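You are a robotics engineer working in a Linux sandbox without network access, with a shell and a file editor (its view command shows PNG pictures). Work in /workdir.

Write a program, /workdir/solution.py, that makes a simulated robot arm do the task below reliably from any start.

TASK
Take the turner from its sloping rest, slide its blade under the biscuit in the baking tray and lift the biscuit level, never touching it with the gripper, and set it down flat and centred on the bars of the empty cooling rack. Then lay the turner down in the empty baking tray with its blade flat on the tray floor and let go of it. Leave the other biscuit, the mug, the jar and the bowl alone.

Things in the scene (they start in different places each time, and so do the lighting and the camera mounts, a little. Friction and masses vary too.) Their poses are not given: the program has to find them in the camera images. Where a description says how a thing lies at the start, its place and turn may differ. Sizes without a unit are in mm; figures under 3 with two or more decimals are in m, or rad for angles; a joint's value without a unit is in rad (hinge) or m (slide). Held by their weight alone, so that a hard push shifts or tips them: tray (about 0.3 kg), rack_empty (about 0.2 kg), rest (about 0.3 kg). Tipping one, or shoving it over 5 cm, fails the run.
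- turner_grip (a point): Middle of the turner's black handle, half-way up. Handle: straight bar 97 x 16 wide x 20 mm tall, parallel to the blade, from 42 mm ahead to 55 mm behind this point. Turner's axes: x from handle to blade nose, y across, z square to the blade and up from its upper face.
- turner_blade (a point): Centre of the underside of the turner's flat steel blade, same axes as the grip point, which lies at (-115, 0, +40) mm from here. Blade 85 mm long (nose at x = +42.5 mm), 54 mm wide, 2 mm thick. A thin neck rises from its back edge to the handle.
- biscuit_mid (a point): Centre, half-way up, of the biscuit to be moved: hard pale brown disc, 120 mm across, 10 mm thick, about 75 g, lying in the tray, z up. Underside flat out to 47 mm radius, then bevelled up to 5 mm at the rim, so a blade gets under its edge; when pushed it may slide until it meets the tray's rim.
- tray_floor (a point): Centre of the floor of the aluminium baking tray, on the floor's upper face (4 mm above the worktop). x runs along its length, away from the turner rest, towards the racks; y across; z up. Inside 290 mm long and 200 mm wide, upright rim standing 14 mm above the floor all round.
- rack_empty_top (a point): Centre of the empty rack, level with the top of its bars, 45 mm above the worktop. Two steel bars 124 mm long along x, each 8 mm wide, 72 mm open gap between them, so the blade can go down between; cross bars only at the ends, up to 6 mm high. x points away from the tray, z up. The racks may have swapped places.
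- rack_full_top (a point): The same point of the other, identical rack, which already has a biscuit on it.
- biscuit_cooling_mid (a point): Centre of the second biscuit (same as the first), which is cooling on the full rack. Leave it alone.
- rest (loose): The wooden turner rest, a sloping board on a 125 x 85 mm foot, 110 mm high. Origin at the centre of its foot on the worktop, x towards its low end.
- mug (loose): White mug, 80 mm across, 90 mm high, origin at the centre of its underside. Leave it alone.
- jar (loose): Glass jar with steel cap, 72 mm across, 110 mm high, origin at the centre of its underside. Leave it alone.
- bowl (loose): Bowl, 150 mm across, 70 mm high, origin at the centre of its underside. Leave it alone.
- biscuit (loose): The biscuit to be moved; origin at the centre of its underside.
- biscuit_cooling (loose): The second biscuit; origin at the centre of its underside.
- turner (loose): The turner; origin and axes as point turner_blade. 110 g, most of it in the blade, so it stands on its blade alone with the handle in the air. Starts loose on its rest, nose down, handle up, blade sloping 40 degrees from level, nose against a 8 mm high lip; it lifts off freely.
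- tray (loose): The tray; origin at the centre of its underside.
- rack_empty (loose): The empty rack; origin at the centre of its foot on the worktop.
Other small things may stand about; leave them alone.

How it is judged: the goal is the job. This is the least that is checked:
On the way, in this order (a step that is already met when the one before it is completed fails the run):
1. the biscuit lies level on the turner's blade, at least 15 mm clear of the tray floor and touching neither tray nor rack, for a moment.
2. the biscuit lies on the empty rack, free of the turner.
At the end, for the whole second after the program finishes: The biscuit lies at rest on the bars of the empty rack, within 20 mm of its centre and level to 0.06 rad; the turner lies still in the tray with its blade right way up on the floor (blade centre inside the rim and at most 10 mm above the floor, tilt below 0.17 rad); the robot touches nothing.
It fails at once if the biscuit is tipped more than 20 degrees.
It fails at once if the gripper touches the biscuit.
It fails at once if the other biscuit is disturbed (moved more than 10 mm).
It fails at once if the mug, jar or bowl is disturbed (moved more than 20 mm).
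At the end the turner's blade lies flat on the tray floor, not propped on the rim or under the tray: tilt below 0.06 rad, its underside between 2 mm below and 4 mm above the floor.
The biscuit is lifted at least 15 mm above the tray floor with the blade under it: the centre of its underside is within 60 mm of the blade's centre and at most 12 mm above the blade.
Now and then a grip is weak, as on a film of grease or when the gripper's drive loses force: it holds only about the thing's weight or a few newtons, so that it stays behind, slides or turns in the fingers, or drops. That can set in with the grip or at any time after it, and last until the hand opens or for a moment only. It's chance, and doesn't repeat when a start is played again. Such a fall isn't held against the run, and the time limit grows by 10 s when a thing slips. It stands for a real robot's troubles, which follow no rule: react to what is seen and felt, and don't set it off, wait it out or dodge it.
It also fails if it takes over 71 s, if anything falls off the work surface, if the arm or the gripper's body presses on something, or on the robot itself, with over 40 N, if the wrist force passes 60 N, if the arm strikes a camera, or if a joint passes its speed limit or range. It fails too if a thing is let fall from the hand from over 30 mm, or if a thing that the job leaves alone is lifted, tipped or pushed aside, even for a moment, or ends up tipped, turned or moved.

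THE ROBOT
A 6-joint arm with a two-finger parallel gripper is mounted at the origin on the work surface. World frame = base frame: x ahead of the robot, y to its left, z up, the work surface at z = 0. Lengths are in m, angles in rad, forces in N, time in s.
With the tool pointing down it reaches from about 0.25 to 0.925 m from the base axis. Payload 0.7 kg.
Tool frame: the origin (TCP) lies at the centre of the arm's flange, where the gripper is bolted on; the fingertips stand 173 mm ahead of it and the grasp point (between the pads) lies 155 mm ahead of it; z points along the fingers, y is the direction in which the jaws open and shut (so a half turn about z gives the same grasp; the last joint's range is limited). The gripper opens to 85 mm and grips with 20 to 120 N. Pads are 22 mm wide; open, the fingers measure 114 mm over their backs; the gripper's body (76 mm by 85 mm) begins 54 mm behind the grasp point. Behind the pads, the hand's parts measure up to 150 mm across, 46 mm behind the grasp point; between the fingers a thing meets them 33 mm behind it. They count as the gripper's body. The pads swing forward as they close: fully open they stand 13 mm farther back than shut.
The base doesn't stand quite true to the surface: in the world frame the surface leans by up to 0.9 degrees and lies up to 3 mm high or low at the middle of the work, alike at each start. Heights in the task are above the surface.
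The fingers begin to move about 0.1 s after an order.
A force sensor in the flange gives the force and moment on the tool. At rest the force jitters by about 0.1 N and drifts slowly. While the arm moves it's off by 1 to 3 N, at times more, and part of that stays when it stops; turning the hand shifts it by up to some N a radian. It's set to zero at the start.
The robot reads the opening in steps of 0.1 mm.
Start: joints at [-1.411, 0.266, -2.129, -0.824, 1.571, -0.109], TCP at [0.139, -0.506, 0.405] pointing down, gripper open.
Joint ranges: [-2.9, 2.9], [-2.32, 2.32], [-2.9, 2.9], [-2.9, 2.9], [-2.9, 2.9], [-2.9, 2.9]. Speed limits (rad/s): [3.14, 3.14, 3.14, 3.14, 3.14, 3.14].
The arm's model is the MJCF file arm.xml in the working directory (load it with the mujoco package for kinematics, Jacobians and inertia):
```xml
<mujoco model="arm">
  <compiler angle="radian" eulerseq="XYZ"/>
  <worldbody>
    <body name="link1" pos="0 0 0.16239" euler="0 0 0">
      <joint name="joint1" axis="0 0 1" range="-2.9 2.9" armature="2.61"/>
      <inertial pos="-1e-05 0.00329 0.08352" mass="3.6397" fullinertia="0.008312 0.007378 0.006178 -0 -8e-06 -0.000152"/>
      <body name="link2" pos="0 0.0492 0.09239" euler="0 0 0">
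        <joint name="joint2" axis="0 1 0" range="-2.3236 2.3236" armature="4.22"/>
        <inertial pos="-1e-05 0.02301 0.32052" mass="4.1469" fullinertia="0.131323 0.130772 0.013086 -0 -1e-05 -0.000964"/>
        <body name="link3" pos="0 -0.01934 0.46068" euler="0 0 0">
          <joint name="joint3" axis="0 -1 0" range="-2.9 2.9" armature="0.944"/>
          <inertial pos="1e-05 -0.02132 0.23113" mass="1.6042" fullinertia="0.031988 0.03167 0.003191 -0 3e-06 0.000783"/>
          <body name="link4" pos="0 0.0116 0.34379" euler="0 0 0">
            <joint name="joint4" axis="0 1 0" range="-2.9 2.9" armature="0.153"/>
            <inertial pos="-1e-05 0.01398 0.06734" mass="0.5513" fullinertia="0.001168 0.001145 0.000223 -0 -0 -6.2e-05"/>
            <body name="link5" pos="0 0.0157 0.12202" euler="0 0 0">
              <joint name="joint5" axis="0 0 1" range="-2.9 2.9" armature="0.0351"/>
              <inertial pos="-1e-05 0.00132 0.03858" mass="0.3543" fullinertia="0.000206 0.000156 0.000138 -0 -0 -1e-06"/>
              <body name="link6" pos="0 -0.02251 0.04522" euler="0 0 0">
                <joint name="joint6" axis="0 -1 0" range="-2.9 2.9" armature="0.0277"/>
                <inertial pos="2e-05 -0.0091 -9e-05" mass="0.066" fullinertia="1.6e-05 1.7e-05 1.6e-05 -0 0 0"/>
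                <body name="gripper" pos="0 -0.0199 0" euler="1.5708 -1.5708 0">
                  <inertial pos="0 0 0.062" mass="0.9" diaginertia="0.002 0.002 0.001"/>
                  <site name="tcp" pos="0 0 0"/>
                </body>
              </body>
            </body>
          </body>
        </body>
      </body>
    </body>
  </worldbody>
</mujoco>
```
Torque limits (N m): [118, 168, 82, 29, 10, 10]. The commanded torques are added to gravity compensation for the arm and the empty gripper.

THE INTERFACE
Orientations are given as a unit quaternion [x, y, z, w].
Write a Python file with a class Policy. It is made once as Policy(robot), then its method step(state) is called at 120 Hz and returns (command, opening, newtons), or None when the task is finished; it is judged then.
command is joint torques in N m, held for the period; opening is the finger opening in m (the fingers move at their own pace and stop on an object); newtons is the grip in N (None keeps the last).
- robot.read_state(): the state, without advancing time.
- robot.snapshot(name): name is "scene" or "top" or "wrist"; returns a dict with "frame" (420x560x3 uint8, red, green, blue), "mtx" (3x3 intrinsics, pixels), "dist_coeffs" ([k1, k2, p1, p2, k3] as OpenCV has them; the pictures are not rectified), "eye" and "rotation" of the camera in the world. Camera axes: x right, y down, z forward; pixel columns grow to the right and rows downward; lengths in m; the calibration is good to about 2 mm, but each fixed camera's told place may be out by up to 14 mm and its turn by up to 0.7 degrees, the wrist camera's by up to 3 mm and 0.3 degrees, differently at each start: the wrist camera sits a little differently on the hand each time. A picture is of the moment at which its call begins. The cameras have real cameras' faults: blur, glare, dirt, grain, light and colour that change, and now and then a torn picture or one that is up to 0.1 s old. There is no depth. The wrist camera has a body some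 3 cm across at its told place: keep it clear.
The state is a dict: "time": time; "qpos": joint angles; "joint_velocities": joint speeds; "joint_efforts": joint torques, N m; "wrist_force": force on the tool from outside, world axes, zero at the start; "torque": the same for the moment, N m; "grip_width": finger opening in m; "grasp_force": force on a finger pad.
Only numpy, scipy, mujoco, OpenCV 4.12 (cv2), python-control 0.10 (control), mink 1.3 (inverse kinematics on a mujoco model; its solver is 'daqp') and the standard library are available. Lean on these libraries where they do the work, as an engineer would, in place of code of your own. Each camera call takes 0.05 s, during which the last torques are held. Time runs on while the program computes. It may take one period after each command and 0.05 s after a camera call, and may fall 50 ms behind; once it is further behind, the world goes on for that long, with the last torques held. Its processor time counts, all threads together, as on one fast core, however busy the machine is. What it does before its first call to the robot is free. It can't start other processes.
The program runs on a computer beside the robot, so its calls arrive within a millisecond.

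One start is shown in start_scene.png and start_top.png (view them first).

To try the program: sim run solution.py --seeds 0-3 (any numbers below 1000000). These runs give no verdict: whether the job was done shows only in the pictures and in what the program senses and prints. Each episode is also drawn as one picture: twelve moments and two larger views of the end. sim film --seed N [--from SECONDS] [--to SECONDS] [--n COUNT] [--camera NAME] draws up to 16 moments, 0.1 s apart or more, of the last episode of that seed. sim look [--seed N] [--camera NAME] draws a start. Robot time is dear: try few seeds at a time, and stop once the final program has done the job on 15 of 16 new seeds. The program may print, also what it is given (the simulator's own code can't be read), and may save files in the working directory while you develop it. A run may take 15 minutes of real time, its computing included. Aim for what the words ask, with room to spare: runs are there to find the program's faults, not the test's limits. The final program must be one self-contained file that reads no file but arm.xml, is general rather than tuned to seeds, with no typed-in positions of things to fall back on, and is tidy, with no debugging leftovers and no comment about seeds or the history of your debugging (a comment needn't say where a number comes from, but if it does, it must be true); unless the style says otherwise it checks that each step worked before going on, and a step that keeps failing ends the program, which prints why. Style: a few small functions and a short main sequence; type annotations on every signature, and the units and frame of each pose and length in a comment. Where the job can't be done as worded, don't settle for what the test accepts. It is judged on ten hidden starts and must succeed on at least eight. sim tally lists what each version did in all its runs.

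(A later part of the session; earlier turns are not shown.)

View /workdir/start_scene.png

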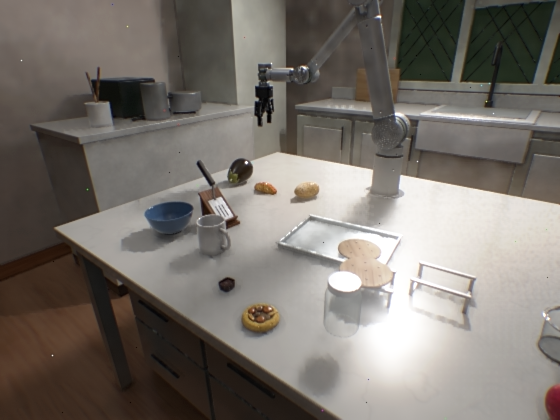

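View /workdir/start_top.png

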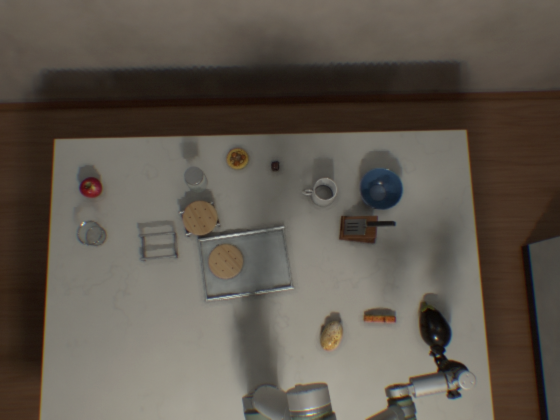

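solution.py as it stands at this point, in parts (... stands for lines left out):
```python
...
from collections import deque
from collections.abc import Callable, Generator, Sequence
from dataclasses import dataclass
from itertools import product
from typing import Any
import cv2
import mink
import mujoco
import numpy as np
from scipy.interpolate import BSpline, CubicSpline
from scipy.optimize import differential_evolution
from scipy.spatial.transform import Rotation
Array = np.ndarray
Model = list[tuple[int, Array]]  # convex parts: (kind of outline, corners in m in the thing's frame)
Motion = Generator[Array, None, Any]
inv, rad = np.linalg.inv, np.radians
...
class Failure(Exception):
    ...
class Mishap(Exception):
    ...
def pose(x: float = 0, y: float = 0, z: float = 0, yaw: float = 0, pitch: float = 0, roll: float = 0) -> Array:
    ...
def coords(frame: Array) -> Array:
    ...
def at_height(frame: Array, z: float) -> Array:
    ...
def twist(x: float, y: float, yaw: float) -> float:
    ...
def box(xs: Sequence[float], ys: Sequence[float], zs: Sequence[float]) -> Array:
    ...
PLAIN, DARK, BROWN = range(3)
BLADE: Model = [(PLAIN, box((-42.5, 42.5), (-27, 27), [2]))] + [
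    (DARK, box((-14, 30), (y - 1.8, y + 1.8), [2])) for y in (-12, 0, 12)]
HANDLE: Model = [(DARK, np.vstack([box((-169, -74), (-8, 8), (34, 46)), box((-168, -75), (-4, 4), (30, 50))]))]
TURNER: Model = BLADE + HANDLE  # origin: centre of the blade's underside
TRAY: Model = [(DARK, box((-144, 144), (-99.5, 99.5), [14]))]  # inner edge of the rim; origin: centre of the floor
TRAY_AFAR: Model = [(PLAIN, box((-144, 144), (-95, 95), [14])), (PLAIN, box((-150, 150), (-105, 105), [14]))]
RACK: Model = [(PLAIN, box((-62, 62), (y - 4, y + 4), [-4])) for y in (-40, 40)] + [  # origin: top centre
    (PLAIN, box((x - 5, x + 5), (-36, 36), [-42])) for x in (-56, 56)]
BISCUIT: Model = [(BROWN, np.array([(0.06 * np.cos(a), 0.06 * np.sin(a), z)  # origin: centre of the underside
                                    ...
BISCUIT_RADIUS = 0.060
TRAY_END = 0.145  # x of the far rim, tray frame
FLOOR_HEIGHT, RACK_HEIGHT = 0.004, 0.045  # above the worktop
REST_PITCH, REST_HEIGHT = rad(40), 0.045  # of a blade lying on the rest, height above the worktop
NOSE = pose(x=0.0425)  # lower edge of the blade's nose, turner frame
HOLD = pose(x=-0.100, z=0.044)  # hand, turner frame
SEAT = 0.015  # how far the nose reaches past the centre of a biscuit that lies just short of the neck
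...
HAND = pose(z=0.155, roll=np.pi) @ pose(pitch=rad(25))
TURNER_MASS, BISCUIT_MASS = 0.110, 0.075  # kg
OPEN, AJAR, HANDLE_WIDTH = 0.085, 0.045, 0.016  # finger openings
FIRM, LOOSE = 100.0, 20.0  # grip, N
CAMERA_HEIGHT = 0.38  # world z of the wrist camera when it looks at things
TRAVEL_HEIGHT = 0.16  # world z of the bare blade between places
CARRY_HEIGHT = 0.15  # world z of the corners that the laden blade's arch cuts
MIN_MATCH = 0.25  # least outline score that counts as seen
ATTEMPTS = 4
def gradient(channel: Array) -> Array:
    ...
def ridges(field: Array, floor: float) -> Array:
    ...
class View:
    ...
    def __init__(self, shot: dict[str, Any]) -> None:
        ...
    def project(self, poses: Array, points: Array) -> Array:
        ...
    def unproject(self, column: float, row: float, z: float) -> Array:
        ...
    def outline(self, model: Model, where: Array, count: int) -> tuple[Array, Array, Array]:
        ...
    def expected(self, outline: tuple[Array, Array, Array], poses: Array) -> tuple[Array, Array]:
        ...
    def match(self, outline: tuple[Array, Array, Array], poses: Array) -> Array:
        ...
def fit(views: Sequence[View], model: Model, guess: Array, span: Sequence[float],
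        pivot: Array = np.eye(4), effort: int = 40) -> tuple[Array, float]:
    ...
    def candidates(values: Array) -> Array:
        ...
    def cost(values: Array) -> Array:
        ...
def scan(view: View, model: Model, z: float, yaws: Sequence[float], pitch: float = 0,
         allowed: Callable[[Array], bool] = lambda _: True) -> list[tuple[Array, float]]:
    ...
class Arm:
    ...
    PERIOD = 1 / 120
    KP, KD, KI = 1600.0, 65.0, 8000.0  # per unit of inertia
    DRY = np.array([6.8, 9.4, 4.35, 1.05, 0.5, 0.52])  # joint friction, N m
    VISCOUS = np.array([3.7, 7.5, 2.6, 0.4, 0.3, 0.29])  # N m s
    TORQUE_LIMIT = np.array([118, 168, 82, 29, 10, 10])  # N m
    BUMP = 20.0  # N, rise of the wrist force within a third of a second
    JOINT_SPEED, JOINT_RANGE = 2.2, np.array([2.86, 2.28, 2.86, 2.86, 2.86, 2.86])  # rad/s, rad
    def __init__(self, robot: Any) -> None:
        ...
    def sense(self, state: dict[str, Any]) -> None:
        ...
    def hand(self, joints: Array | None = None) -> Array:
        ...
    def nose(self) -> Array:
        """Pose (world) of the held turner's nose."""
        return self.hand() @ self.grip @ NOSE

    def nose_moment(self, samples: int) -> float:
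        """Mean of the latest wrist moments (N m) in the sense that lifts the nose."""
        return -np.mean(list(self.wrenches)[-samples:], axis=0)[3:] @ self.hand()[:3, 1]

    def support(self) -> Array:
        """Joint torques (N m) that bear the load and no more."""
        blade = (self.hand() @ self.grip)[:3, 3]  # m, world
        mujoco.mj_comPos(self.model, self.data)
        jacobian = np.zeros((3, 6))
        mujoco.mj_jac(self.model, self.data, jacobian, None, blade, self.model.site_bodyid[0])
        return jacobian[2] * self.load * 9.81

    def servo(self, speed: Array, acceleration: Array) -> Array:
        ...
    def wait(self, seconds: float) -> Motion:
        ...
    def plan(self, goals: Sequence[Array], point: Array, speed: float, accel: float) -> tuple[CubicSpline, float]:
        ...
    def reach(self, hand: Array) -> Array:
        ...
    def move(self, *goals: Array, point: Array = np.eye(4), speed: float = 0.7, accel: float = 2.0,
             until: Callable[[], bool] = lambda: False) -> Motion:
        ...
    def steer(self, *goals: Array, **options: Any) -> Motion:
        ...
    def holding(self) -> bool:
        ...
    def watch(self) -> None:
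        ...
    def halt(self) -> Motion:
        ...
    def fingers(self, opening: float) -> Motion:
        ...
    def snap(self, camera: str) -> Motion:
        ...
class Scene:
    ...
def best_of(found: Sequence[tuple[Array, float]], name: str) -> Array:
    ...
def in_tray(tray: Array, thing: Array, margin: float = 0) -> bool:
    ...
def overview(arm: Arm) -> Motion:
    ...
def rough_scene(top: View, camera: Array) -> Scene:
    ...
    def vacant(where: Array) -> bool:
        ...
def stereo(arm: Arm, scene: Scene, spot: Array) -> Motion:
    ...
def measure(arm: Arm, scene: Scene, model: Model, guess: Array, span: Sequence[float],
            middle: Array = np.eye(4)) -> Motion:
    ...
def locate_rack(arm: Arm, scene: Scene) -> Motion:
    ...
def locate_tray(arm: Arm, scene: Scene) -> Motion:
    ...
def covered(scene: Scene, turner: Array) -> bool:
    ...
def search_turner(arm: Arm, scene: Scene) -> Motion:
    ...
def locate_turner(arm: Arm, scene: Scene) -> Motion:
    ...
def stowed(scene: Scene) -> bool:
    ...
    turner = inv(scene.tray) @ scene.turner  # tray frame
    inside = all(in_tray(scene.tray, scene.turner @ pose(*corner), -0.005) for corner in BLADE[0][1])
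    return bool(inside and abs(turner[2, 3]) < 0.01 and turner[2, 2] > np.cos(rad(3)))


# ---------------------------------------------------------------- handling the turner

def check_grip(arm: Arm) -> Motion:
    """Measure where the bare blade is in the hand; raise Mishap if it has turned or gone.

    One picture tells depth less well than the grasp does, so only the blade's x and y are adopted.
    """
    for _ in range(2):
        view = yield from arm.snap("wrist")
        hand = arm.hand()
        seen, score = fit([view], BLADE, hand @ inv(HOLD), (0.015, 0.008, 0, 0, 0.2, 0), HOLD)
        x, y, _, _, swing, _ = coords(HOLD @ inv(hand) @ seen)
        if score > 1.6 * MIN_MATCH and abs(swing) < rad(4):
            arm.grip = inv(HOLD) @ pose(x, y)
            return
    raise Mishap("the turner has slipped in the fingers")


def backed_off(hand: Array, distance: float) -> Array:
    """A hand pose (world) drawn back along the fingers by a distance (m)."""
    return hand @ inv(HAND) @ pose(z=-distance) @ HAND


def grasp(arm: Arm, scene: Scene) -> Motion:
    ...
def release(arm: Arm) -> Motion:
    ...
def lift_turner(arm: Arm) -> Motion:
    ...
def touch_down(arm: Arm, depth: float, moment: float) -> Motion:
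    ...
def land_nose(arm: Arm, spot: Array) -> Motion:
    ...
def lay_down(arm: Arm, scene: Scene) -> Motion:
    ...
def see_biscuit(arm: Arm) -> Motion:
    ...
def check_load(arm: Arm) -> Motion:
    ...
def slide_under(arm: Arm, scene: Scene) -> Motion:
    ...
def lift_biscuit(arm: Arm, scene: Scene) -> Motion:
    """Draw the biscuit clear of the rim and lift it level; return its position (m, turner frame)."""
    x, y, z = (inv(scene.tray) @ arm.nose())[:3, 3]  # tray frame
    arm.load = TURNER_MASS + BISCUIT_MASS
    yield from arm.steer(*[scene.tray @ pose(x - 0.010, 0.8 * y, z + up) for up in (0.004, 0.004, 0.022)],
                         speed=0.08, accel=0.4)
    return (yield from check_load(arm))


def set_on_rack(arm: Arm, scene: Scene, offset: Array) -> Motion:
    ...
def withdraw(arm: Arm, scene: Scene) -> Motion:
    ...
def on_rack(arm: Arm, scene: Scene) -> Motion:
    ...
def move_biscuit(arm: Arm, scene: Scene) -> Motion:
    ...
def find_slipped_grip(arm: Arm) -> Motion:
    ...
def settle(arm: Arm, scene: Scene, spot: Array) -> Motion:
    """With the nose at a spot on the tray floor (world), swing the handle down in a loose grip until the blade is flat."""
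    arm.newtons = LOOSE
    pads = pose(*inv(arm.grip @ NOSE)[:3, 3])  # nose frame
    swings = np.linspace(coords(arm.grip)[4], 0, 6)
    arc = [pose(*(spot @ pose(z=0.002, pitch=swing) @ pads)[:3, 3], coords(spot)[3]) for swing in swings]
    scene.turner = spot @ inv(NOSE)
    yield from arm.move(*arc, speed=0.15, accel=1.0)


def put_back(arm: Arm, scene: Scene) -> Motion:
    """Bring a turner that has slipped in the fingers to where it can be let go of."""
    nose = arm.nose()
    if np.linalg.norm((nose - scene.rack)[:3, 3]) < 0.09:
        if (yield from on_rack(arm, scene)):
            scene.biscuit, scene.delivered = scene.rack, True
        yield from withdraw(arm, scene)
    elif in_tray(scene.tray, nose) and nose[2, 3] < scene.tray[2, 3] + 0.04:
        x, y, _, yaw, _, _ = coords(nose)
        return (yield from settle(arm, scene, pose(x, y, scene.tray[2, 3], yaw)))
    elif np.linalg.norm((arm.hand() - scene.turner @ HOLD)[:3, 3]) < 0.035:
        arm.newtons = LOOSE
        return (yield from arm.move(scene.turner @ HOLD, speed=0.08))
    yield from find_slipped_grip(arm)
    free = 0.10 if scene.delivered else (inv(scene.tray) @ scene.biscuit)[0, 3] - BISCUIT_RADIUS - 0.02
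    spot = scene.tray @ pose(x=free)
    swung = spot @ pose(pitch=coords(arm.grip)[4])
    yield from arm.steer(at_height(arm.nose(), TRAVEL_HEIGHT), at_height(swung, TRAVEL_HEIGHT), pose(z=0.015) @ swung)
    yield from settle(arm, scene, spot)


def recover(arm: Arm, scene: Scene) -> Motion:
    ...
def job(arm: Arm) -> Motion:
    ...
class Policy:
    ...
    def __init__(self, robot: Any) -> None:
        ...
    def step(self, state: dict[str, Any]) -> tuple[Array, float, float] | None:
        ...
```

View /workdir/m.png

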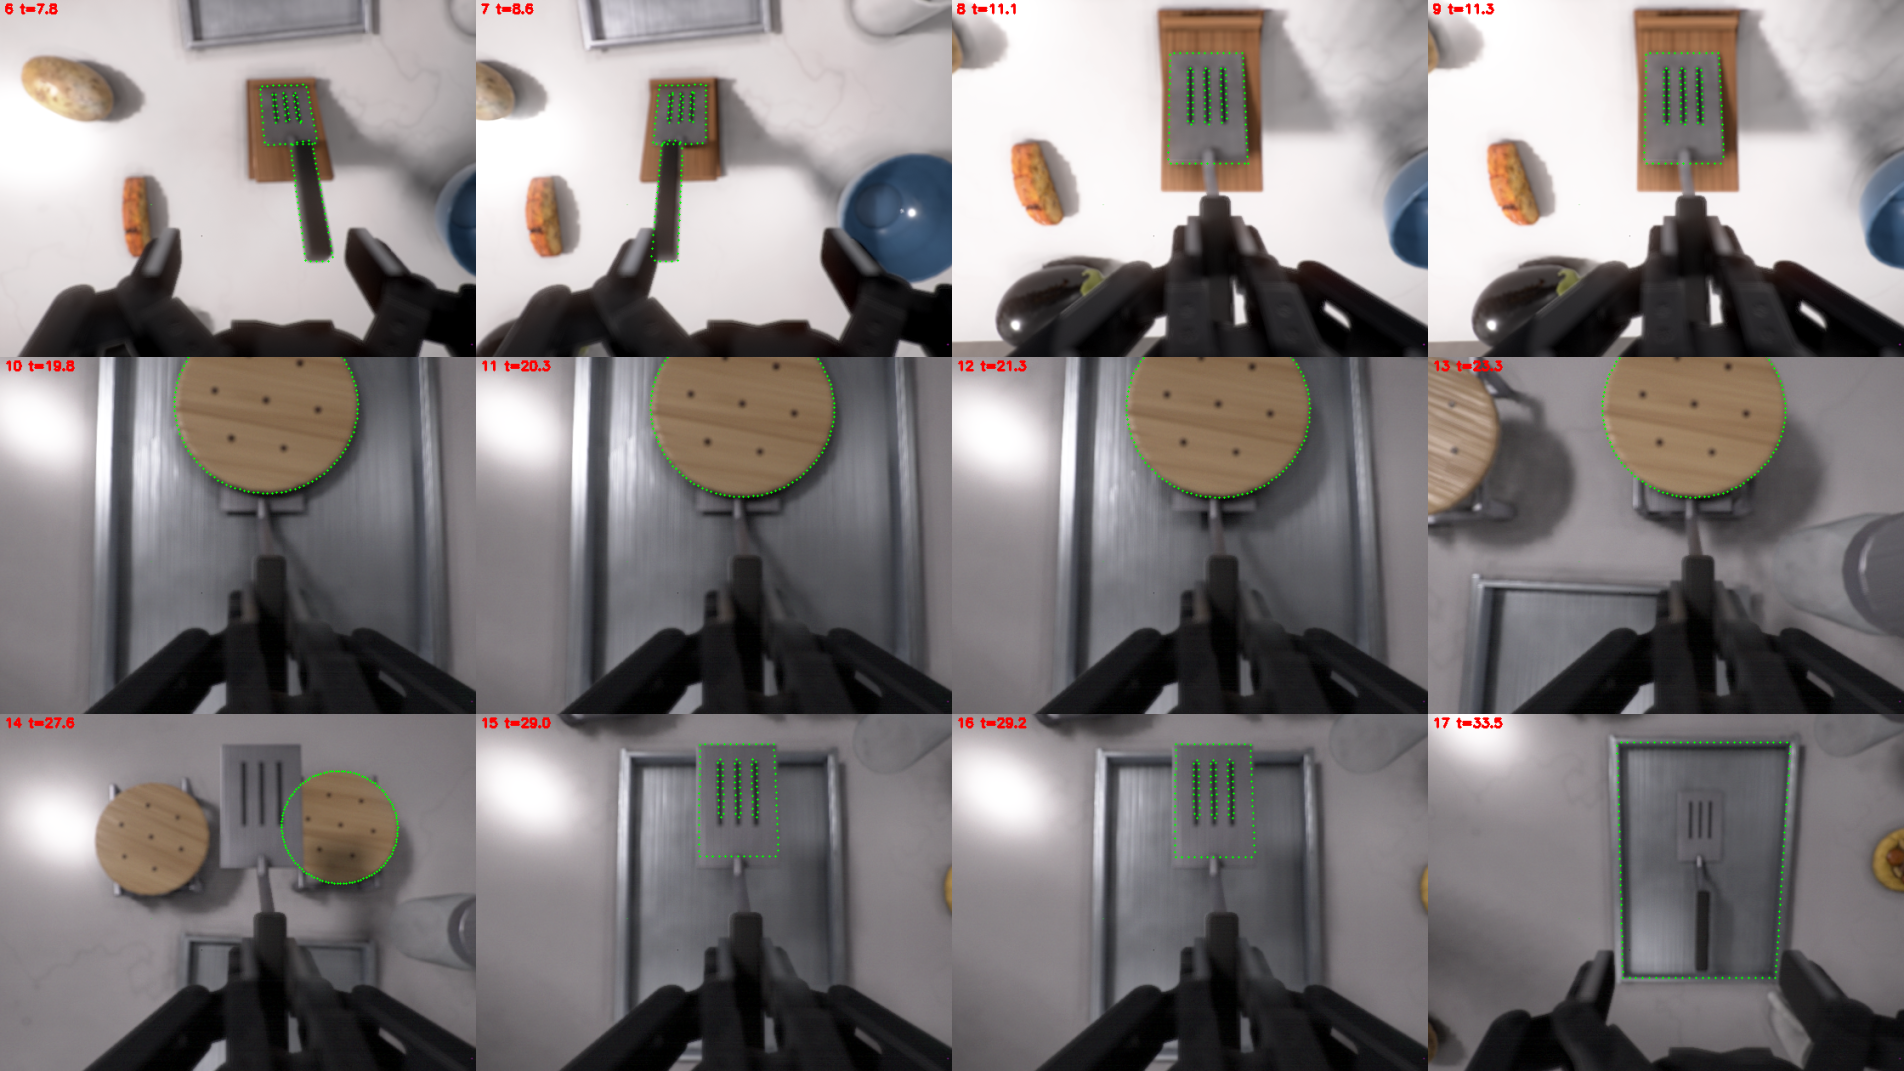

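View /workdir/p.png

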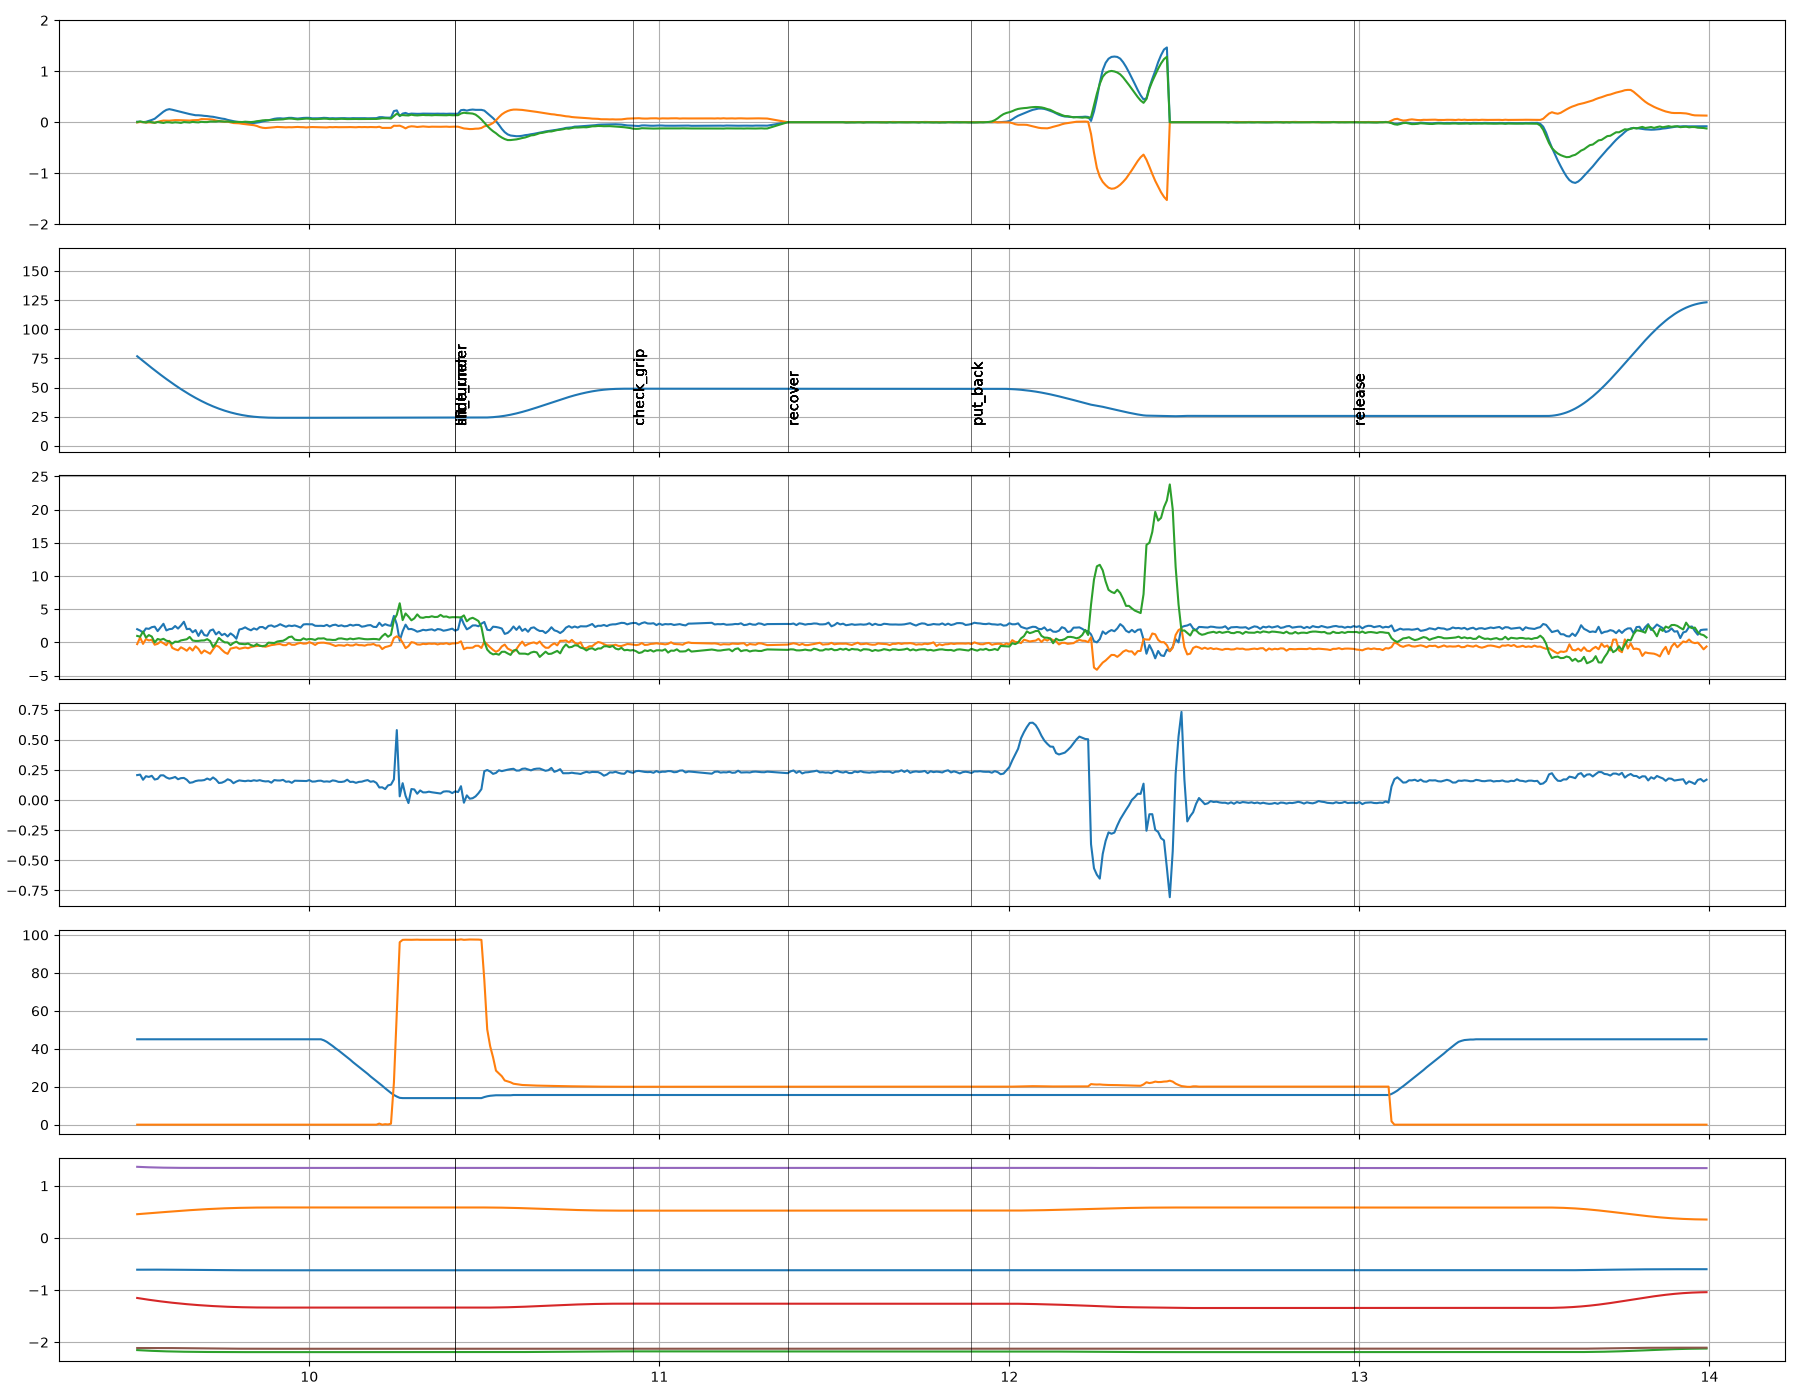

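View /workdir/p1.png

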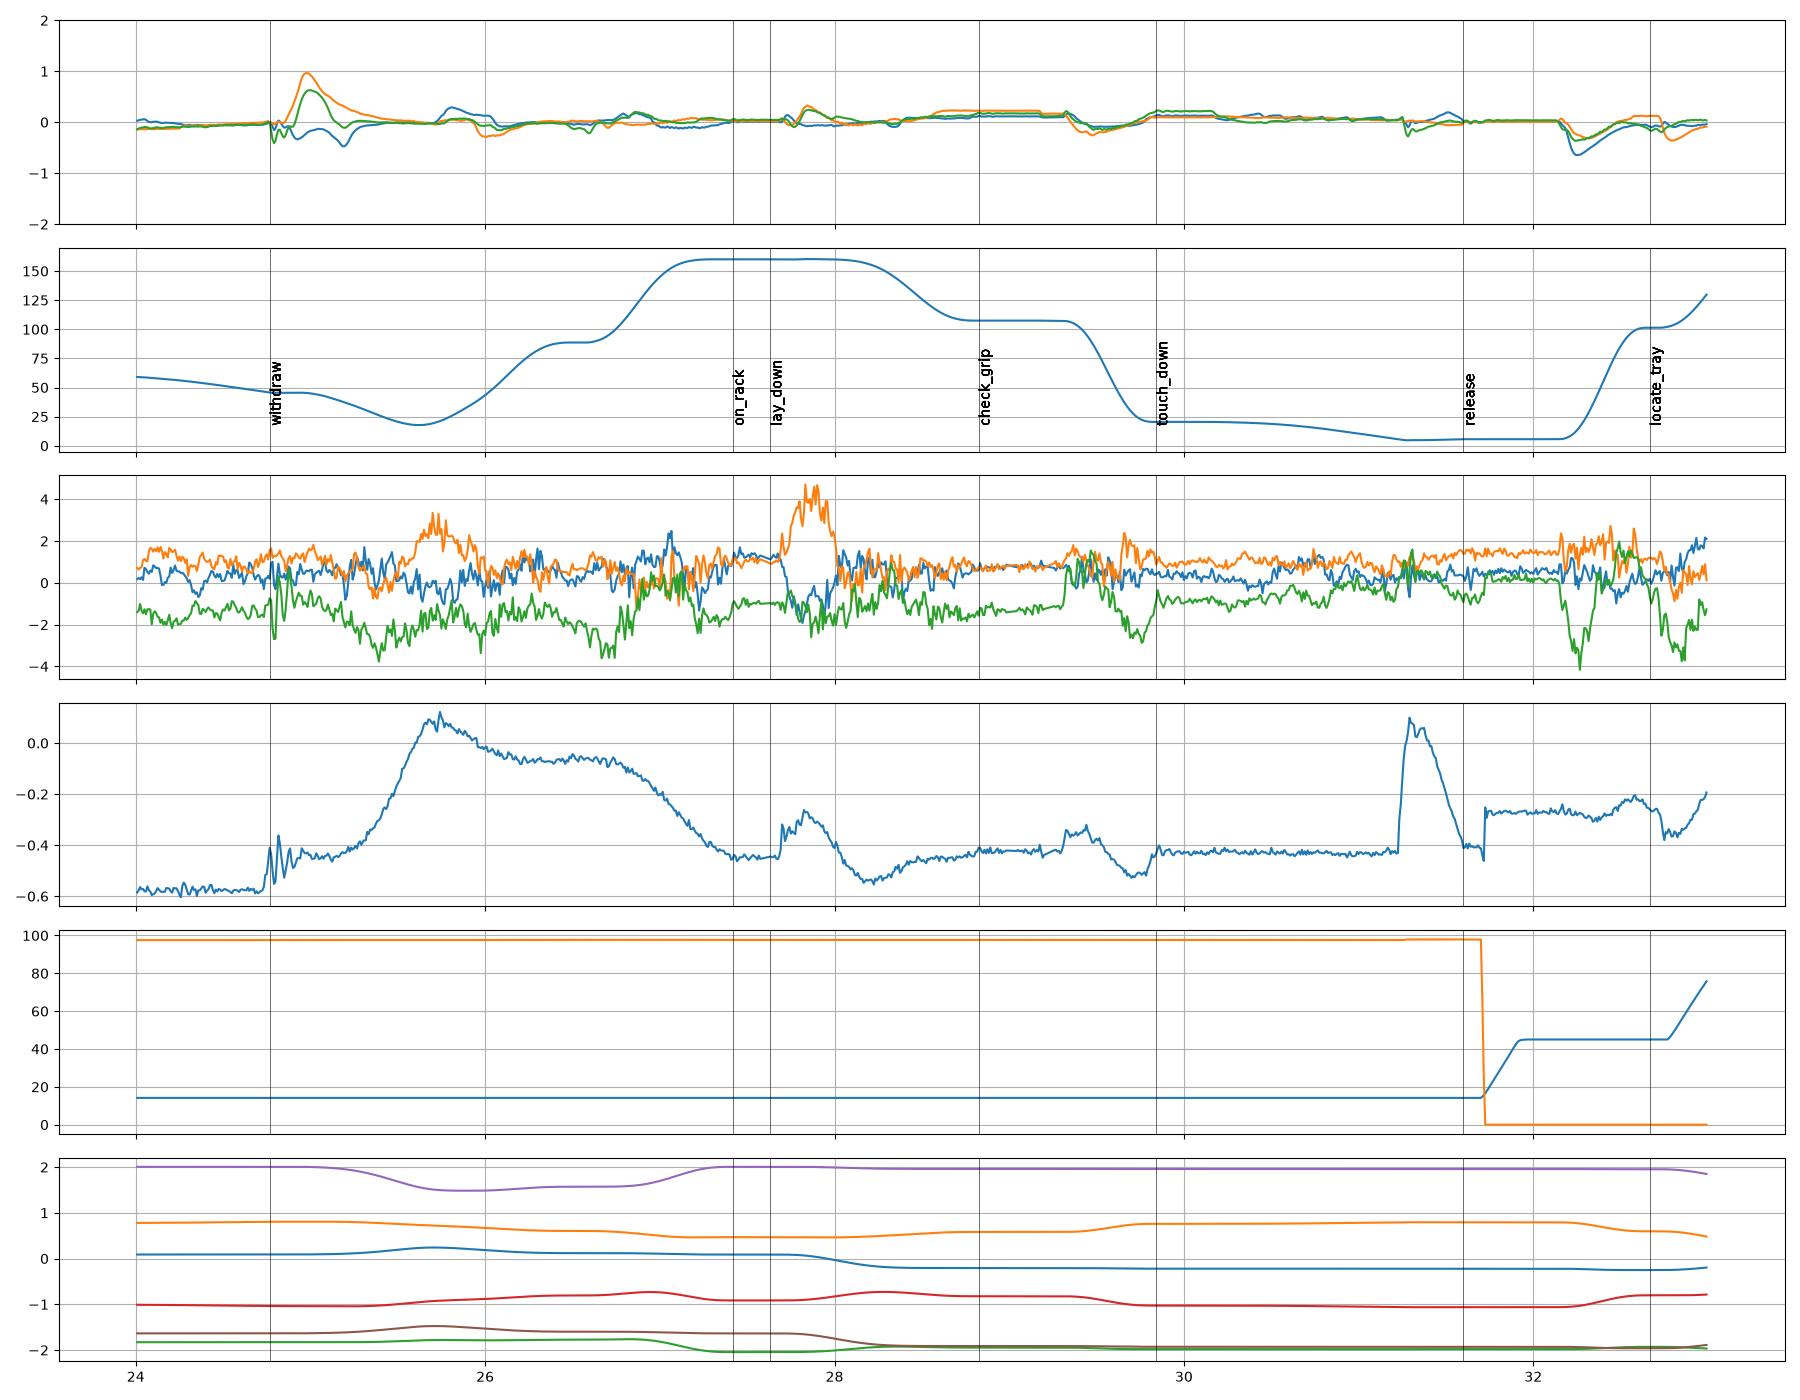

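```bash
cd /workdir; cat > dev/t7.py <<'E'
import sys,glob,pickle,time;sys.path.insert(0,'.')
from solution import *
np.set_printoptions(suppress=True)
def d(T): c=coords(T);return np.r_[c[:3]*1000,np.degrees(c[3:])].round(1)
for f in sorted(glob.glob('dev/data/run*')):
  D=pickle.load(open(f,'rb'))
  for n,idx,g,T,sc,m in D['fits']:
    if n=='BLADE':
        s=D['shots'][idx[0]];v=View(s);h=s['hand']
        a,sa=fit([v],BLADE,h@inv(HOLD),(.008,.006,0,0,.02,0),HOLD,30);b,sb=fit([v],BLADE,h@inv(HOLD),(.02,.008,0,0,.25,0),HOLD)
        print(f[-10:],d(HOLD@inv(h)@a)[[0,1,4]],round(sa,2),d(HOLD@inv(h)@b)[[0,1,4]],round(sb,2),round(sb/sa,2))
E
python dev/t7.py
```

```text
622997.pkl [-1.1 -0.3 -1.1] 0.65 [-2.  -0.1 -2.1] 0.67 1.03
622997.pkl [-1.3 -0.3 -0.9] 0.65 [-1.3 -0.3 -0.9] 0.65 1.0
622997.pkl [-1.3 -0.3 -1.1] 0.59 [-1.4 -0.3 -1.3] 0.59 1.01
571440.pkl [-0.8  2.3 -1.1] 0.7 [-0.8  2.3 -1.1] 0.7 1.0
571440.pkl [-0.1  2.1 -0. ] 0.66 [-0.1  2.1 -0. ] 0.66 1.0
571440.pkl [-1.4  1.7 -0.1] 0.56 [-1.4  1.7 -0.1] 0.56 1.0
571440.pkl [-0.4  2.  -0.6] 0.55 [-0.4  2.  -0.7] 0.55 1.0
571440.pkl [-0.7  1.7 -0.6] 0.52 [-0.7  1.6 -0.5] 0.52 1.0
571440.pkl [-0.8  1.9 -0.5] 0.54 [-0.7  2.  -0.5] 0.54 1.0
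571440.pkl [-1.1  1.7 -0.3] 0.56 [-0.9  1.6 -0.2] 0.56 1.0
703456.pkl [ 0.4  2.1 -1. ] 0.73 [ 0.5  2.1 -0.9] 0.73 1.0
703456.pkl [-0.2  1.9 -1.1] 0.65 [-0.3  2.  -1.4] 0.66 1.01
703456.pkl [2.8 1.6 0.2] 0.57 [2.8 1.6 0.2] 0.57 1.0
932754.pkl [ 0.3  2.2 -1.1] 0.7 [-0.2  2.2 -1.7] 0.7 1.0
932754.pkl [ 1.   2.1 -0.1] 0.57 [ 1.1  2.  -0.1] 0.57 1.0
932754.pkl [1.1 1.9 0.3] 0.5 [1.2 1.9 0.5] 0.5 1.0
012643.pkl [-1.1  0.4 -1.1] 0.66 [-1.5  0.3 -1.8] 0.67 1.02
012643.pkl [-1.7  0.4 -1.1] 0.51 [-2.4  0.6 -2. ] 0.52 1.02
012643.pkl [ 0.8 -0.3 -0.3] 0.42 [-0.3  0.  -1.4] 0.42 1.0
059331.pkl [-5.6  3.8  1.1] 0.45 [-5.2  3.3  6.6] 0.69 1.53
059331.pkl [-5.7  3.8  1.1] 0.45 [-5.3  3.4  6.6] 0.69 1.53
059331.pkl [-0.8  2.1 -1. ] 0.67 [-0.8  2.1 -0.9] 0.67 1.0
059331.pkl [-0.3  2.1 -0.1] 0.66 [-0.3  2.1 -0.1] 0.66 1.0
059331.pkl [-0.7  2.1 -0.5] 0.54 [-0.9  2.1 -0.6] 0.54 1.0
434170.pkl [-0.8  0.2 -1.1] 0.65 [-0.9  0.3 -1.4] 0.66 1.01
434170.pkl [-0.5  0.  -0.8] 0.54 [-0.5 -0.  -0.7] 0.54 1.0
434170.pkl [-0.6  0.2 -0.8] 0.46 [-0.6  0.2 -0.8] 0.46 1.0
473809.pkl [ 0.7 -0.2 -1.1] 0.66 [-0.2 -0.  -1.8] 0.67 1.02
473809.pkl [ 0.2  0.2 -1.1] 0.47 [-0.9  0.2 -1.9] 0.48 1.03
473809.pkl [ 2.9 -0.8  0.5] 0.44 [ 0.3  0.2 -1.4] 0.45 1.02
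473809.pkl [ 3.1 -0.7  0.8] 0.45 [ 8.2 -1.1  3.7] 0.45 1.0
479941.pkl [-1.2  0.6 -1.1] 0.68 [-1.4  0.6 -1.3] 0.68 1.0
479941.pkl [-0.6  0.4  0. ] 0.68 [-0.6  0.4 -0.1] 0.68 1.0
479941.pkl [-0.6  0.4 -0.1] 0.64 [-0.7  0.4 -0.1] 0.64 1.0
```

```bash
cd /workdir; python - <<'E'
exec(open('dev/ed.py').read())
between("def check_grip","def backed_off",'''def check_force(arm: Arm) -> None:
    """Raise Mishap if the fingers press much less than ordered."""
    if arm.state["grasp_force"] < FIRM / 2:
        raise Mishap("the grip has gone weak")


def check_grip(arm: Arm) -> Motion:
    """Measure where the bare blade is in the hand; raise Mishap if it has turned, slid or gone.

    One picture tells depth less well than the grasp does, so only the blade's x and y are adopted.
    """
    for _ in range(2):
        view = yield from arm.snap("wrist")
        check_force(arm)
        hand = arm.hand()
        seen, score = fit([view], BLADE, hand @ inv(HOLD), (0.008, 0.006, 0, 0, 0.03, 0), HOLD, 30)
        _, slipped_score = fit([view], BLADE, hand @ inv(HOLD), (0.025, 0.008, 0, 0, 0.3, 0), HOLD)
        if score > max(1.2 * MIN_MATCH, 0.9 * slipped_score):
            arm.grip = inv(HOLD) @ pose(*(HOLD @ inv(hand) @ seen)[:2, 3])
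            return
    raise Mishap("the turner has slipped in the fingers")


''')
rep('''    x, y, z = (inv(scene.tray) @ arm.nose())[:3, 3]  # tray frame
    arm.load = TURNER_MASS + BISCUIT_MASS
''','''    check_force(arm)
    x, y, z = (inv(scene.tray) @ arm.nose())[:3, 3]  # tray frame
    arm.load = TURNER_MASS + BISCUIT_MASS
''')
rep('''    return (yield from check_load(arm))
''','''    offset = yield from check_load(arm)
    check_force(arm)
    return offset
''')
rep('''    def support(self)''','''    def pressing(self, newtons: float) -> Callable[[], bool]:
        """A test for the upward wrist force having grown by so many N from now."""
        base = np.mean(self.wrenches, axis=0)[2]
        return lambda: self.wrenches[-1][2] - base > newtons

    def support(self)''')
rep("yield from arm.move(*arc, speed=0.15, accel=1.0)","yield from arm.move(*arc, speed=0.12, accel=0.6, until=arm.pressing(12))")
rep("arm.move(scene.turner @ HOLD, speed=0.08))","arm.move(scene.turner @ HOLD, speed=0.04, until=arm.pressing(5)))")
save()
E
cat > dev/inject.py <<'E'

# ======== development: loosen the fingers on purpose to exercise the recovery
_P2=Policy
class Policy(_P2):
    done=False;t0=None
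    def step(s,st):
        r=super().step(st)
        if r is None or s.done:return r
        m=[t for t,n in _D['marks'] if n==_MARK]
        if m and st['time']>m[0]+_DELAY:
            if s.t0 is None:s.t0=st['time'];print(f'{s.t0:.2f} INJECT')
            if r[1]>.03 or st['time']>s.t0+_LAST:s.done=True;return r
            return r[0],_OPEN,20.
        return r
E
cat > dev/inj.sh <<'E'
# seed mark delay last opening
cd /workdir; n=dev/inj_$1.py; (cat solution.py dev/logger.py; echo "_MARK,_DELAY,_LAST,_OPEN='$2',$3,$4,$5"; cat dev/inject.py) > $n; sim run $n --seeds $1 > dev/inj_$1.txt 2>&1
E
bash dev/inj.sh 2 lift_turner 2.2 99 0.0160 & bash dev/inj.sh 3 lift_biscuit 0.0 99 0.0160 & bash dev/inj.sh 5 withdraw 0.5 0.35 0.0163 & wait; cat dev/inj_{2,3,5}.txt
```

```text
seed 2: ran (44.36 s, 1.61 s of it while the program computed)
  peaks (forces smoothed over 0.04 s; joint_speed as a share of its limit): {'wrist_N': 7.55, 'joint_speed': 0.55}
  printed:
    0.0 overview
    0.4 locate_rack
       fit RACK [619.9 217.1  50.8  96.6   0.    0. ] s=0.49 vs guess [ 0.  0.  0. -0.  0.  0.]
    4.7 locate_tray
       fit BISCUIT [518.4  -0.8   3.6  83.1   0.    0. ] s=0.67 vs guess [-5.6 11.1 -0.4 -0.   0.   0. ]
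       fit TRAY [523.  -69.5   3.6  83.    0.    0. ] s=0.51 vs guess [-13.2  18.3   0.   -0.1   0.    0. ]
       -> biscuit in tray [67.6 12.9  0. ]
    6.6 locate_turner
       fit TURNER [ 424.8 -328.1   50.6   69.6   39.5   -0.3] s=0.57 vs guess [-0.3 -0.   0.3  0.4 -0.5 -1.5]
       -> [ 424.8 -328.    50.2   69.1   40.     0.9] [0.55, 0.55, 0.57]
    8.9 grasp
    10.6 slide_under
    10.6 lift_turner
    11.1 check_grip
    Starting again: the grip has gone weak
    11.3 recover
    11.9 put_back
    12.5 release
    12.83 INJECT
    13.6 locate_tray
       fit BISCUIT [518.3  -1.1   4.6  83.    0.    0. ] s=0.67 vs guess [ 7.3 -7.   1.   0.   0.   0. ]
       fit TRAY [522.8 -70.6   4.6  83.    0.    0. ] s=0.51 vs guess [-1.1  0.2  0.   0.   0.   0. ]
       -> biscuit in tray [68.5 12.8  0. ]
    15.4 locate_turner
       fit TURNER [ 419.1 -340.6   50.4   66.2   39.3   -0.4] s=0.57 vs guess [-0.5  0.   0.9 -0.1 -0.7  0.5]
       -> [ 419.1 -340.8   49.4   66.4   40.    -0.8] [0.56, 0.56, 0.57]
    17.6 grasp
    19.3 slide_under
    19.3 lift_turner
    19.8 check_grip
       fit BLADE [ 419.1 -340.4   77.5   66.4   38.6   -0.8] s=0.68 vs guess [-1.6  0.2  2.5  0.  -1.4  0. ]
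       -> grip [-1.4  0.2  0.   0.   0.   0. ] w 0.01428
    22.1 check_grip
       fit BLADE [ 505.3 -109.3  116.4   83.1   13.1   -0. ] s=0.59 vs guess [-1.3 -0.1  1.5  0.  -0.9  0. ]
       -> grip [-1.3 -0.1  0.   0.   0.   0. ] w 0.01428
    22.9 touch_down
       -> -0.23907562201551494 nose [510.2 -68.6   2.2  83.1  14.   -0. ]
    26.9 see_biscuit
       fit BISCUIT [523.3  17.7   6.2  83.1   2.1   0. ] s=0.42 vs guess [-15.   -2.8   1.7   0.    0.    0. ]
       -> [32.5 -2.8  1.7]
    27.4 see_biscuit
       fit BISCUIT [524.   17.8   6.5  83.    2.1   0. ] s=0.43 vs guess [-20.1  -3.5   2.   -0.    0.   -0. ]
       -> [27.4 -3.5  2. ]
    27.6 lift_biscuit
    28.4 see_biscuit
       fit BISCUIT [525.3   7.5  27.1  83.    0.    0. ] s=0.44 vs guess [-20.2  -3.6   1.2   0.    0.    0. ]
       -> [27.3 -3.6  1.2]
    28.7 set_on_rack
    30.5 see_biscuit
       fit BISCUIT [621.9 217.4  61.6  96.7   0.   -0. ] s=0.43 vs guess [-19.9  -3.7   0.7   0.    0.    0. ]
       -> [27.6 -3.7  0.7]
    30.7 touch_down
       -> -0.6127721513693755 nose [616.4 231.9  43.7  96.7   0.   -0. ]
    32.3 withdraw
    34.9 on_rack
       fit BISCUIT [622.3 217.4  45.   96.6   0.    0. ] s=0.48 vs guess [-0.  -2.3 -1.7 -0.   0.   0. ]
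    35.1 lay_down
    36.4 check_grip
       fit BLADE [530.1 -13.6 107.7  83.    0.4   0. ] s=0.53 vs guess [-1.6 -0.3  1.9  0.  -1.1  0. ]
       -> grip [-1.6 -0.3  0.   0.   0.   0. ] w 0.01428
    37.1 touch_down
       -> -0.4321616585455596 nose [535.1  28.6   2.6  83.    1.5  -0. ]
    38.9 release
    40.0 locate_tray
       fit TRAY [522.9 -70.    4.6  83.    0.    0. ] s=0.51 vs guess [ 0.6 -0.   0.   0.   0.   0. ]
       -> biscuit in tray [296.8 -61.6  42.1]
    41.6 locate_turner
       fit TURNER [531.  -13.1   5.4  84.6  -0.5  -6.3] s=0.43 vs guess [-0.1 -0.4  0.5  1.8 -0.5 -6.3]
       -> [530.6 -13.    4.9  82.9   0.    0. ] [0.41, 0.41, 0.43]
    Done: the biscuit is on the rack and the turner lies in the tray.
    dev/data/run_1799218678971262996.pkl
seed 2 drawn, picture: /workdir/pics/film_14_2.png
1 run
seed 3: ran (45.98 s, 1.68 s of it while the program computed)
  peaks (forces smoothed over 0.04 s; joint_speed as a share of its limit): {'wrist_N': 4.82, 'joint_speed': 0.7}
  printed:
    0.0 overview
    0.4 locate_rack
       fit RACK [405.8 220.8  41.4  98.7   0.    0. ] s=0.47 vs guess [-0.4  0.1  0.5 -0.   0.   0. ]
    4.4 locate_tray
       fit BISCUIT [503.1 -36.3   6.8  91.6   0.    0. ] s=0.69 vs guess [ -0.5 -20.    2.8   0.    0.    0. ]
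       fit TRAY [499.9 -87.3   6.8  91.7   0.    0. ] s=0.57 vs guess [8.6 4.7 0.  0.1 0.  0. ]
       -> biscuit in tray [50.9 -4.7  0. ]
    6.3 locate_turner
       fit TURNER [ 548.5 -393.    52.8   91.1   39.7   -0.7] s=0.58 vs guess [ 0.3 -0.1  0.1  0.2 -0.3 -0.7]
       -> [ 548.4 -393.2   52.9   90.9   40.    -0.2] [0.59, 0.58, 0.58]
    8.6 grasp
    10.5 slide_under
    10.5 lift_turner
    11.1 check_grip
       fit BLADE [ 548.  -391.8   80.1   90.9   38.6   -0.2] s=0.73 vs guess [-0.3  0.4  2.6  0.  -1.5 -0. ]
       -> grip [-0.2  0.4  0.   0.   0.   0. ] w 0.014144
    13.4 check_grip
       fit BLADE [ 506.6 -145.   117.2   91.7   13.9    0. ] s=0.69 vs guess [ 0.5 -0.1  0.3  0.  -0.1  0. ]
       -> grip [ 0.3 -0.2  0.   0.   0.   0. ] w 0.014144
    14.2 touch_down
       -> -0.25365473046862813 nose [ 505.3 -104.3    4.3   91.6   14.    -0. ]
    18.6 see_biscuit
       fit BISCUIT [499.    0.5   8.   91.7   2.1   0. ] s=0.43 vs guess [-14.9   2.8   1.5  -0.    0.   -0. ]
       -> [32.6  2.8  1.5]
    19.1 see_biscuit
       fit BISCUIT [499.2   0.5   7.9  91.7   2.    0. ] s=0.45 vs guess [-20.3   2.6   1.3  -0.    0.   -0. ]
       -> [27.2  2.6  1.3]
    19.3 lift_biscuit
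    19.32 INJECT
    20.1 see_biscuit
       fit BISCUIT [499.  -10.3   6.5  91.7  -0.    0. ] s=0.40 vs guess [-21.2   2.2 -21.4   0.    0.    0. ]
       -> [ 26.3   2.2 -21.4]
    Starting again: the biscuit is not lying level on the blade
    20.4 recover
    20.9 put_back
    20.9 settle
    22.2 release
    23.3 locate_tray
       fit BISCUIT [498.6  -5.8   9.9  91.7   0.    0. ] s=0.68 vs guess [ 21.6 -21.2   3.1  -0.    0.    0. ]
       fit TRAY [499.7 -87.4   9.9  91.6   0.    0. ] s=0.47 vs guess [-0.1  0.1  0.  -0.   0.   0. ]
       -> biscuit in tray [81.7 -1.2  0. ]
    24.9 locate_turner
       fit HANDLE [506.4 -36.2   8.9  92.1  -2.1  -8.9] s=0.60 vs guess [ 1.  -5.6  4.7  0.5 -2.1 -8.9]
       -> [500.8 -37.4   4.2  91.6   0.    0. ] [0.59, 0.59, 0.6]
    26.4 grasp
    28.3 slide_under
    28.5 see_biscuit
       fit BISCUIT [496.5  -0.2   8.   91.6   2.    0.1] s=0.43 vs guess [-15.9   1.8   2.4  -0.    0.   -0. ]
       -> [31.6  1.8  2.4]
    29.0 see_biscuit
       fit BISCUIT [496.9   0.4   7.8  91.7   2.1   0. ] s=0.45 vs guess [-19.1   1.4   2.   -0.    0.    0. ]
       -> [28.4  1.4  2. ]
    29.2 lift_biscuit
    30.0 see_biscuit
       fit BISCUIT [496.8  -9.6  29.   91.6   0.    0. ] s=0.45 vs guess [-19.1   1.5   1.8   0.    0.   -0. ]
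       -> [28.4  1.5  1.8]
    30.3 set_on_rack
    32.2 see_biscuit
       fit BISCUIT [405.4 220.8  52.4  98.7   0.   -0. ] s=0.44 vs guess [-18.9   1.2   1.   -0.    0.    0. ]
       -> [28.6  1.2  1. ]
    32.4 touch_down
       -> -0.6322565579869414 nose [404.3 234.7  43.1  98.7   0.   -0. ]
    33.5 withdraw
    36.2 on_rack
       fit BISCUIT [404.4 220.7  44.1  98.7   0.    0. ] s=0.62 vs guess [ 0.2  1.4 -2.  -0.   0.   0. ]
    36.4 lay_down
    37.7 check_grip
       fit BLADE [498.5 -29.3 112.2  91.6   0.9  -0. ] s=0.59 vs guess [ 0.4 -0.3  1.1  0.  -0.6 -0. ]
       -> grip [ 0.4 -0.3  0.   0.   0.   0. ] w 0.014144
    38.5 touch_down
       -> -0.43734544967381284 nose [497.1  12.5   4.   91.6   1.5  -0. ]
    40.5 release
    41.5 locate_tray
       fit TRAY [499.8 -87.4   9.9  91.7   0.    0. ] s=0.47 vs guess [ 0.  -0.1  0.   0.   0.   0. ]
       -> biscuit in tray [310.8  85.   36.2]
    43.1 locate_turner
       fit TURNER [498.4 -29.3   7.1  92.6  -1.   -4.8] s=0.50 vs guess [-0.  -0.3  0.6  1.4 -1.  -4.8]
       -> [498.1 -29.2   6.5  91.2   0.    0. ] [0.48, 0.48, 0.5]
    Done: the biscuit is on the rack and the turner lies in the tray.
    dev/data/run_1799218678987396420.pkl
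seed 3 drawn, picture: /workdir/pics/film_13_3.png
1 run
seed 5: ran (44.88 s, 1.77 s of it while the program computed)
  peaks (forces smoothed over 0.04 s; joint_speed as a share of its limit): {'wrist_N': 6.06, 'joint_speed': 0.57}
  printed:
    0.0 overview
    0.4 locate_rack
       fit RACK [537.3 335.3  45.9  95.1   0.    0. ] s=0.49 vs guess [0. 0. 0. 0. 0. 0.]
    4.9 locate_tray
       fit BISCUIT [567.9   0.4   3.9  85.9   0.    0. ] s=0.76 vs guess [  4.4 -25.6  -0.1  -0.    0.    0. ]
       fit TRAY [558.2 -45.9   3.9  86.3   0.    0. ] s=0.73 vs guess [17.5  0.9  0.   0.3  0.   0. ]
       -> biscuit in tray [46.9 -6.7  0. ]
    7.1 locate_turner
       fit TURNER [ 580.4 -319.6   54.8   83.4   38.4    0.2] s=0.43 vs guess [ 1.2  0.1  3.3  0.1 -1.6  0.2]
       -> [ 580.2 -322.7   53.    83.4   40.    -0. ] [0.41, 0.41, 0.43]
    9.4 grasp
    11.1 slide_under
    11.1 lift_turner
    11.6 check_grip
       fit BLADE [ 580.3 -320.9   78.7   83.3   39.1   -0. ] s=0.58 vs guess [ 1.1  0.3  1.6  0.  -0.9  0. ]
       -> grip [ 1.2 -0.   0.   0.   0.   0. ] w 0.014008
    13.8 check_grip
       fit BLADE [ 561.4 -109.   113.7   86.3   14.3    0. ] s=0.59 vs guess [ 1.1 -0.7 -0.5  0.   0.3 -0. ]
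       -> grip [ 1.1 -0.7  0.   0.   0.   0. ] w 0.014008
    14.6 touch_down
       -> -0.5031329990628176 nose [563.6 -67.5   5.3  86.3  14.   -0. ]
    19.0 see_biscuit
       fit BISCUIT [572.3  38.6   6.8  86.3   2.    0. ] s=0.49 vs guess [-17.5  -1.9  -0.9   0.    0.   -0. ]
       -> [30.  -1.9 -0.9]
    19.4 see_biscuit
       fit BISCUIT [572.4  38.5   6.6  86.3   2.    0. ] s=0.49 vs guess [-20.5  -2.1  -1.1   0.    0.    0. ]
       -> [27.  -2.1 -1.1]
    19.6 lift_biscuit
    20.5 see_biscuit
       fit BISCUIT [570.3  28.6  27.3  86.3   0.    0. ] s=0.50 vs guess [-20.6  -2.1  -1.7  -0.    0.   -0. ]
       -> [26.9 -2.1 -1.7]
    20.7 set_on_rack
    22.9 see_biscuit
       fit BISCUIT [538.2 335.7  53.6  95.1   0.   -0. ] s=0.51 vs guess [-20.1  -1.8  -2.3   0.    0.    0. ]
       -> [27.4 -1.8 -2.3]
    23.1 touch_down
       -> -0.9648073590625471 nose [535.  350.7  46.8  95.1   0.   -0. ]
    24.3 withdraw
    24.79 INJECT
    Starting again: the turner fell out of the fingers
    25.3 recover
    25.8 release
    27.0 locate_tray
       fit TRAY [558.2 -45.3   3.9  86.3   0.    0. ] s=0.72 vs guess [ 0.6 -0.   0.   0.   0.   0. ]
       -> biscuit in tray [378.5  45.5  45.9]
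    29.0 locate_turner
       fit HANDLE [541.5 281.7  11.4  94.6 -11.    0.4] s=0.44 vs guess [  3.3  -1.2  22.6  -0.7 -11.    0.4]
       -> [540.6 278.3 -11.1  95.3   0.    0. ] [0.41, 0.41, 0.44]
    30.8 grasp
    32.8 withdraw
    35.2 lay_down
    36.8 check_grip
       fit BLADE [563.5  20.6 126.1  86.3 -10.2   0. ] s=0.51 vs guess [  7.9  -0.9  21.2   0.  -11.7  -0. ]
    Starting again: the turner has slipped in the fingers
    37.2 recover
    37.7 put_back
    37.7 find_slipped_grip
       fit BLADE [ 556.7 -101.6    7.6   86.3   75.6    0. ] s=0.16 vs guess [ 19.4  -2.  -38.    0.   14.1  -0. ]
    39.1 settle
    39.3 release
    40.4 locate_tray
       fit TRAY [558.2 -45.3   3.9  86.3   0.    0. ] s=0.73 vs guess [ 0. -0.  0. -0.  0.  0.]
       -> biscuit in tray [378.5  45.5  45.9]
    42.0 locate_turner
       fit TURNER [563.7  14.4   7.8  86.1  -0.5  -2.2] s=0.59 vs guess [ 0.  -0.4  0.2  0.6 -0.5 -2.2]
       -> [563.3  14.4   7.7  85.5   0.    0. ] [0.58, 0.58, 0.59]
    Done: the biscuit is on the rack and the turner lies in the tray.
    dev/data/run_1799218678971305696.pkl
seed 5 drawn, picture: /workdir/pics/film_15_5.png
1 run
```

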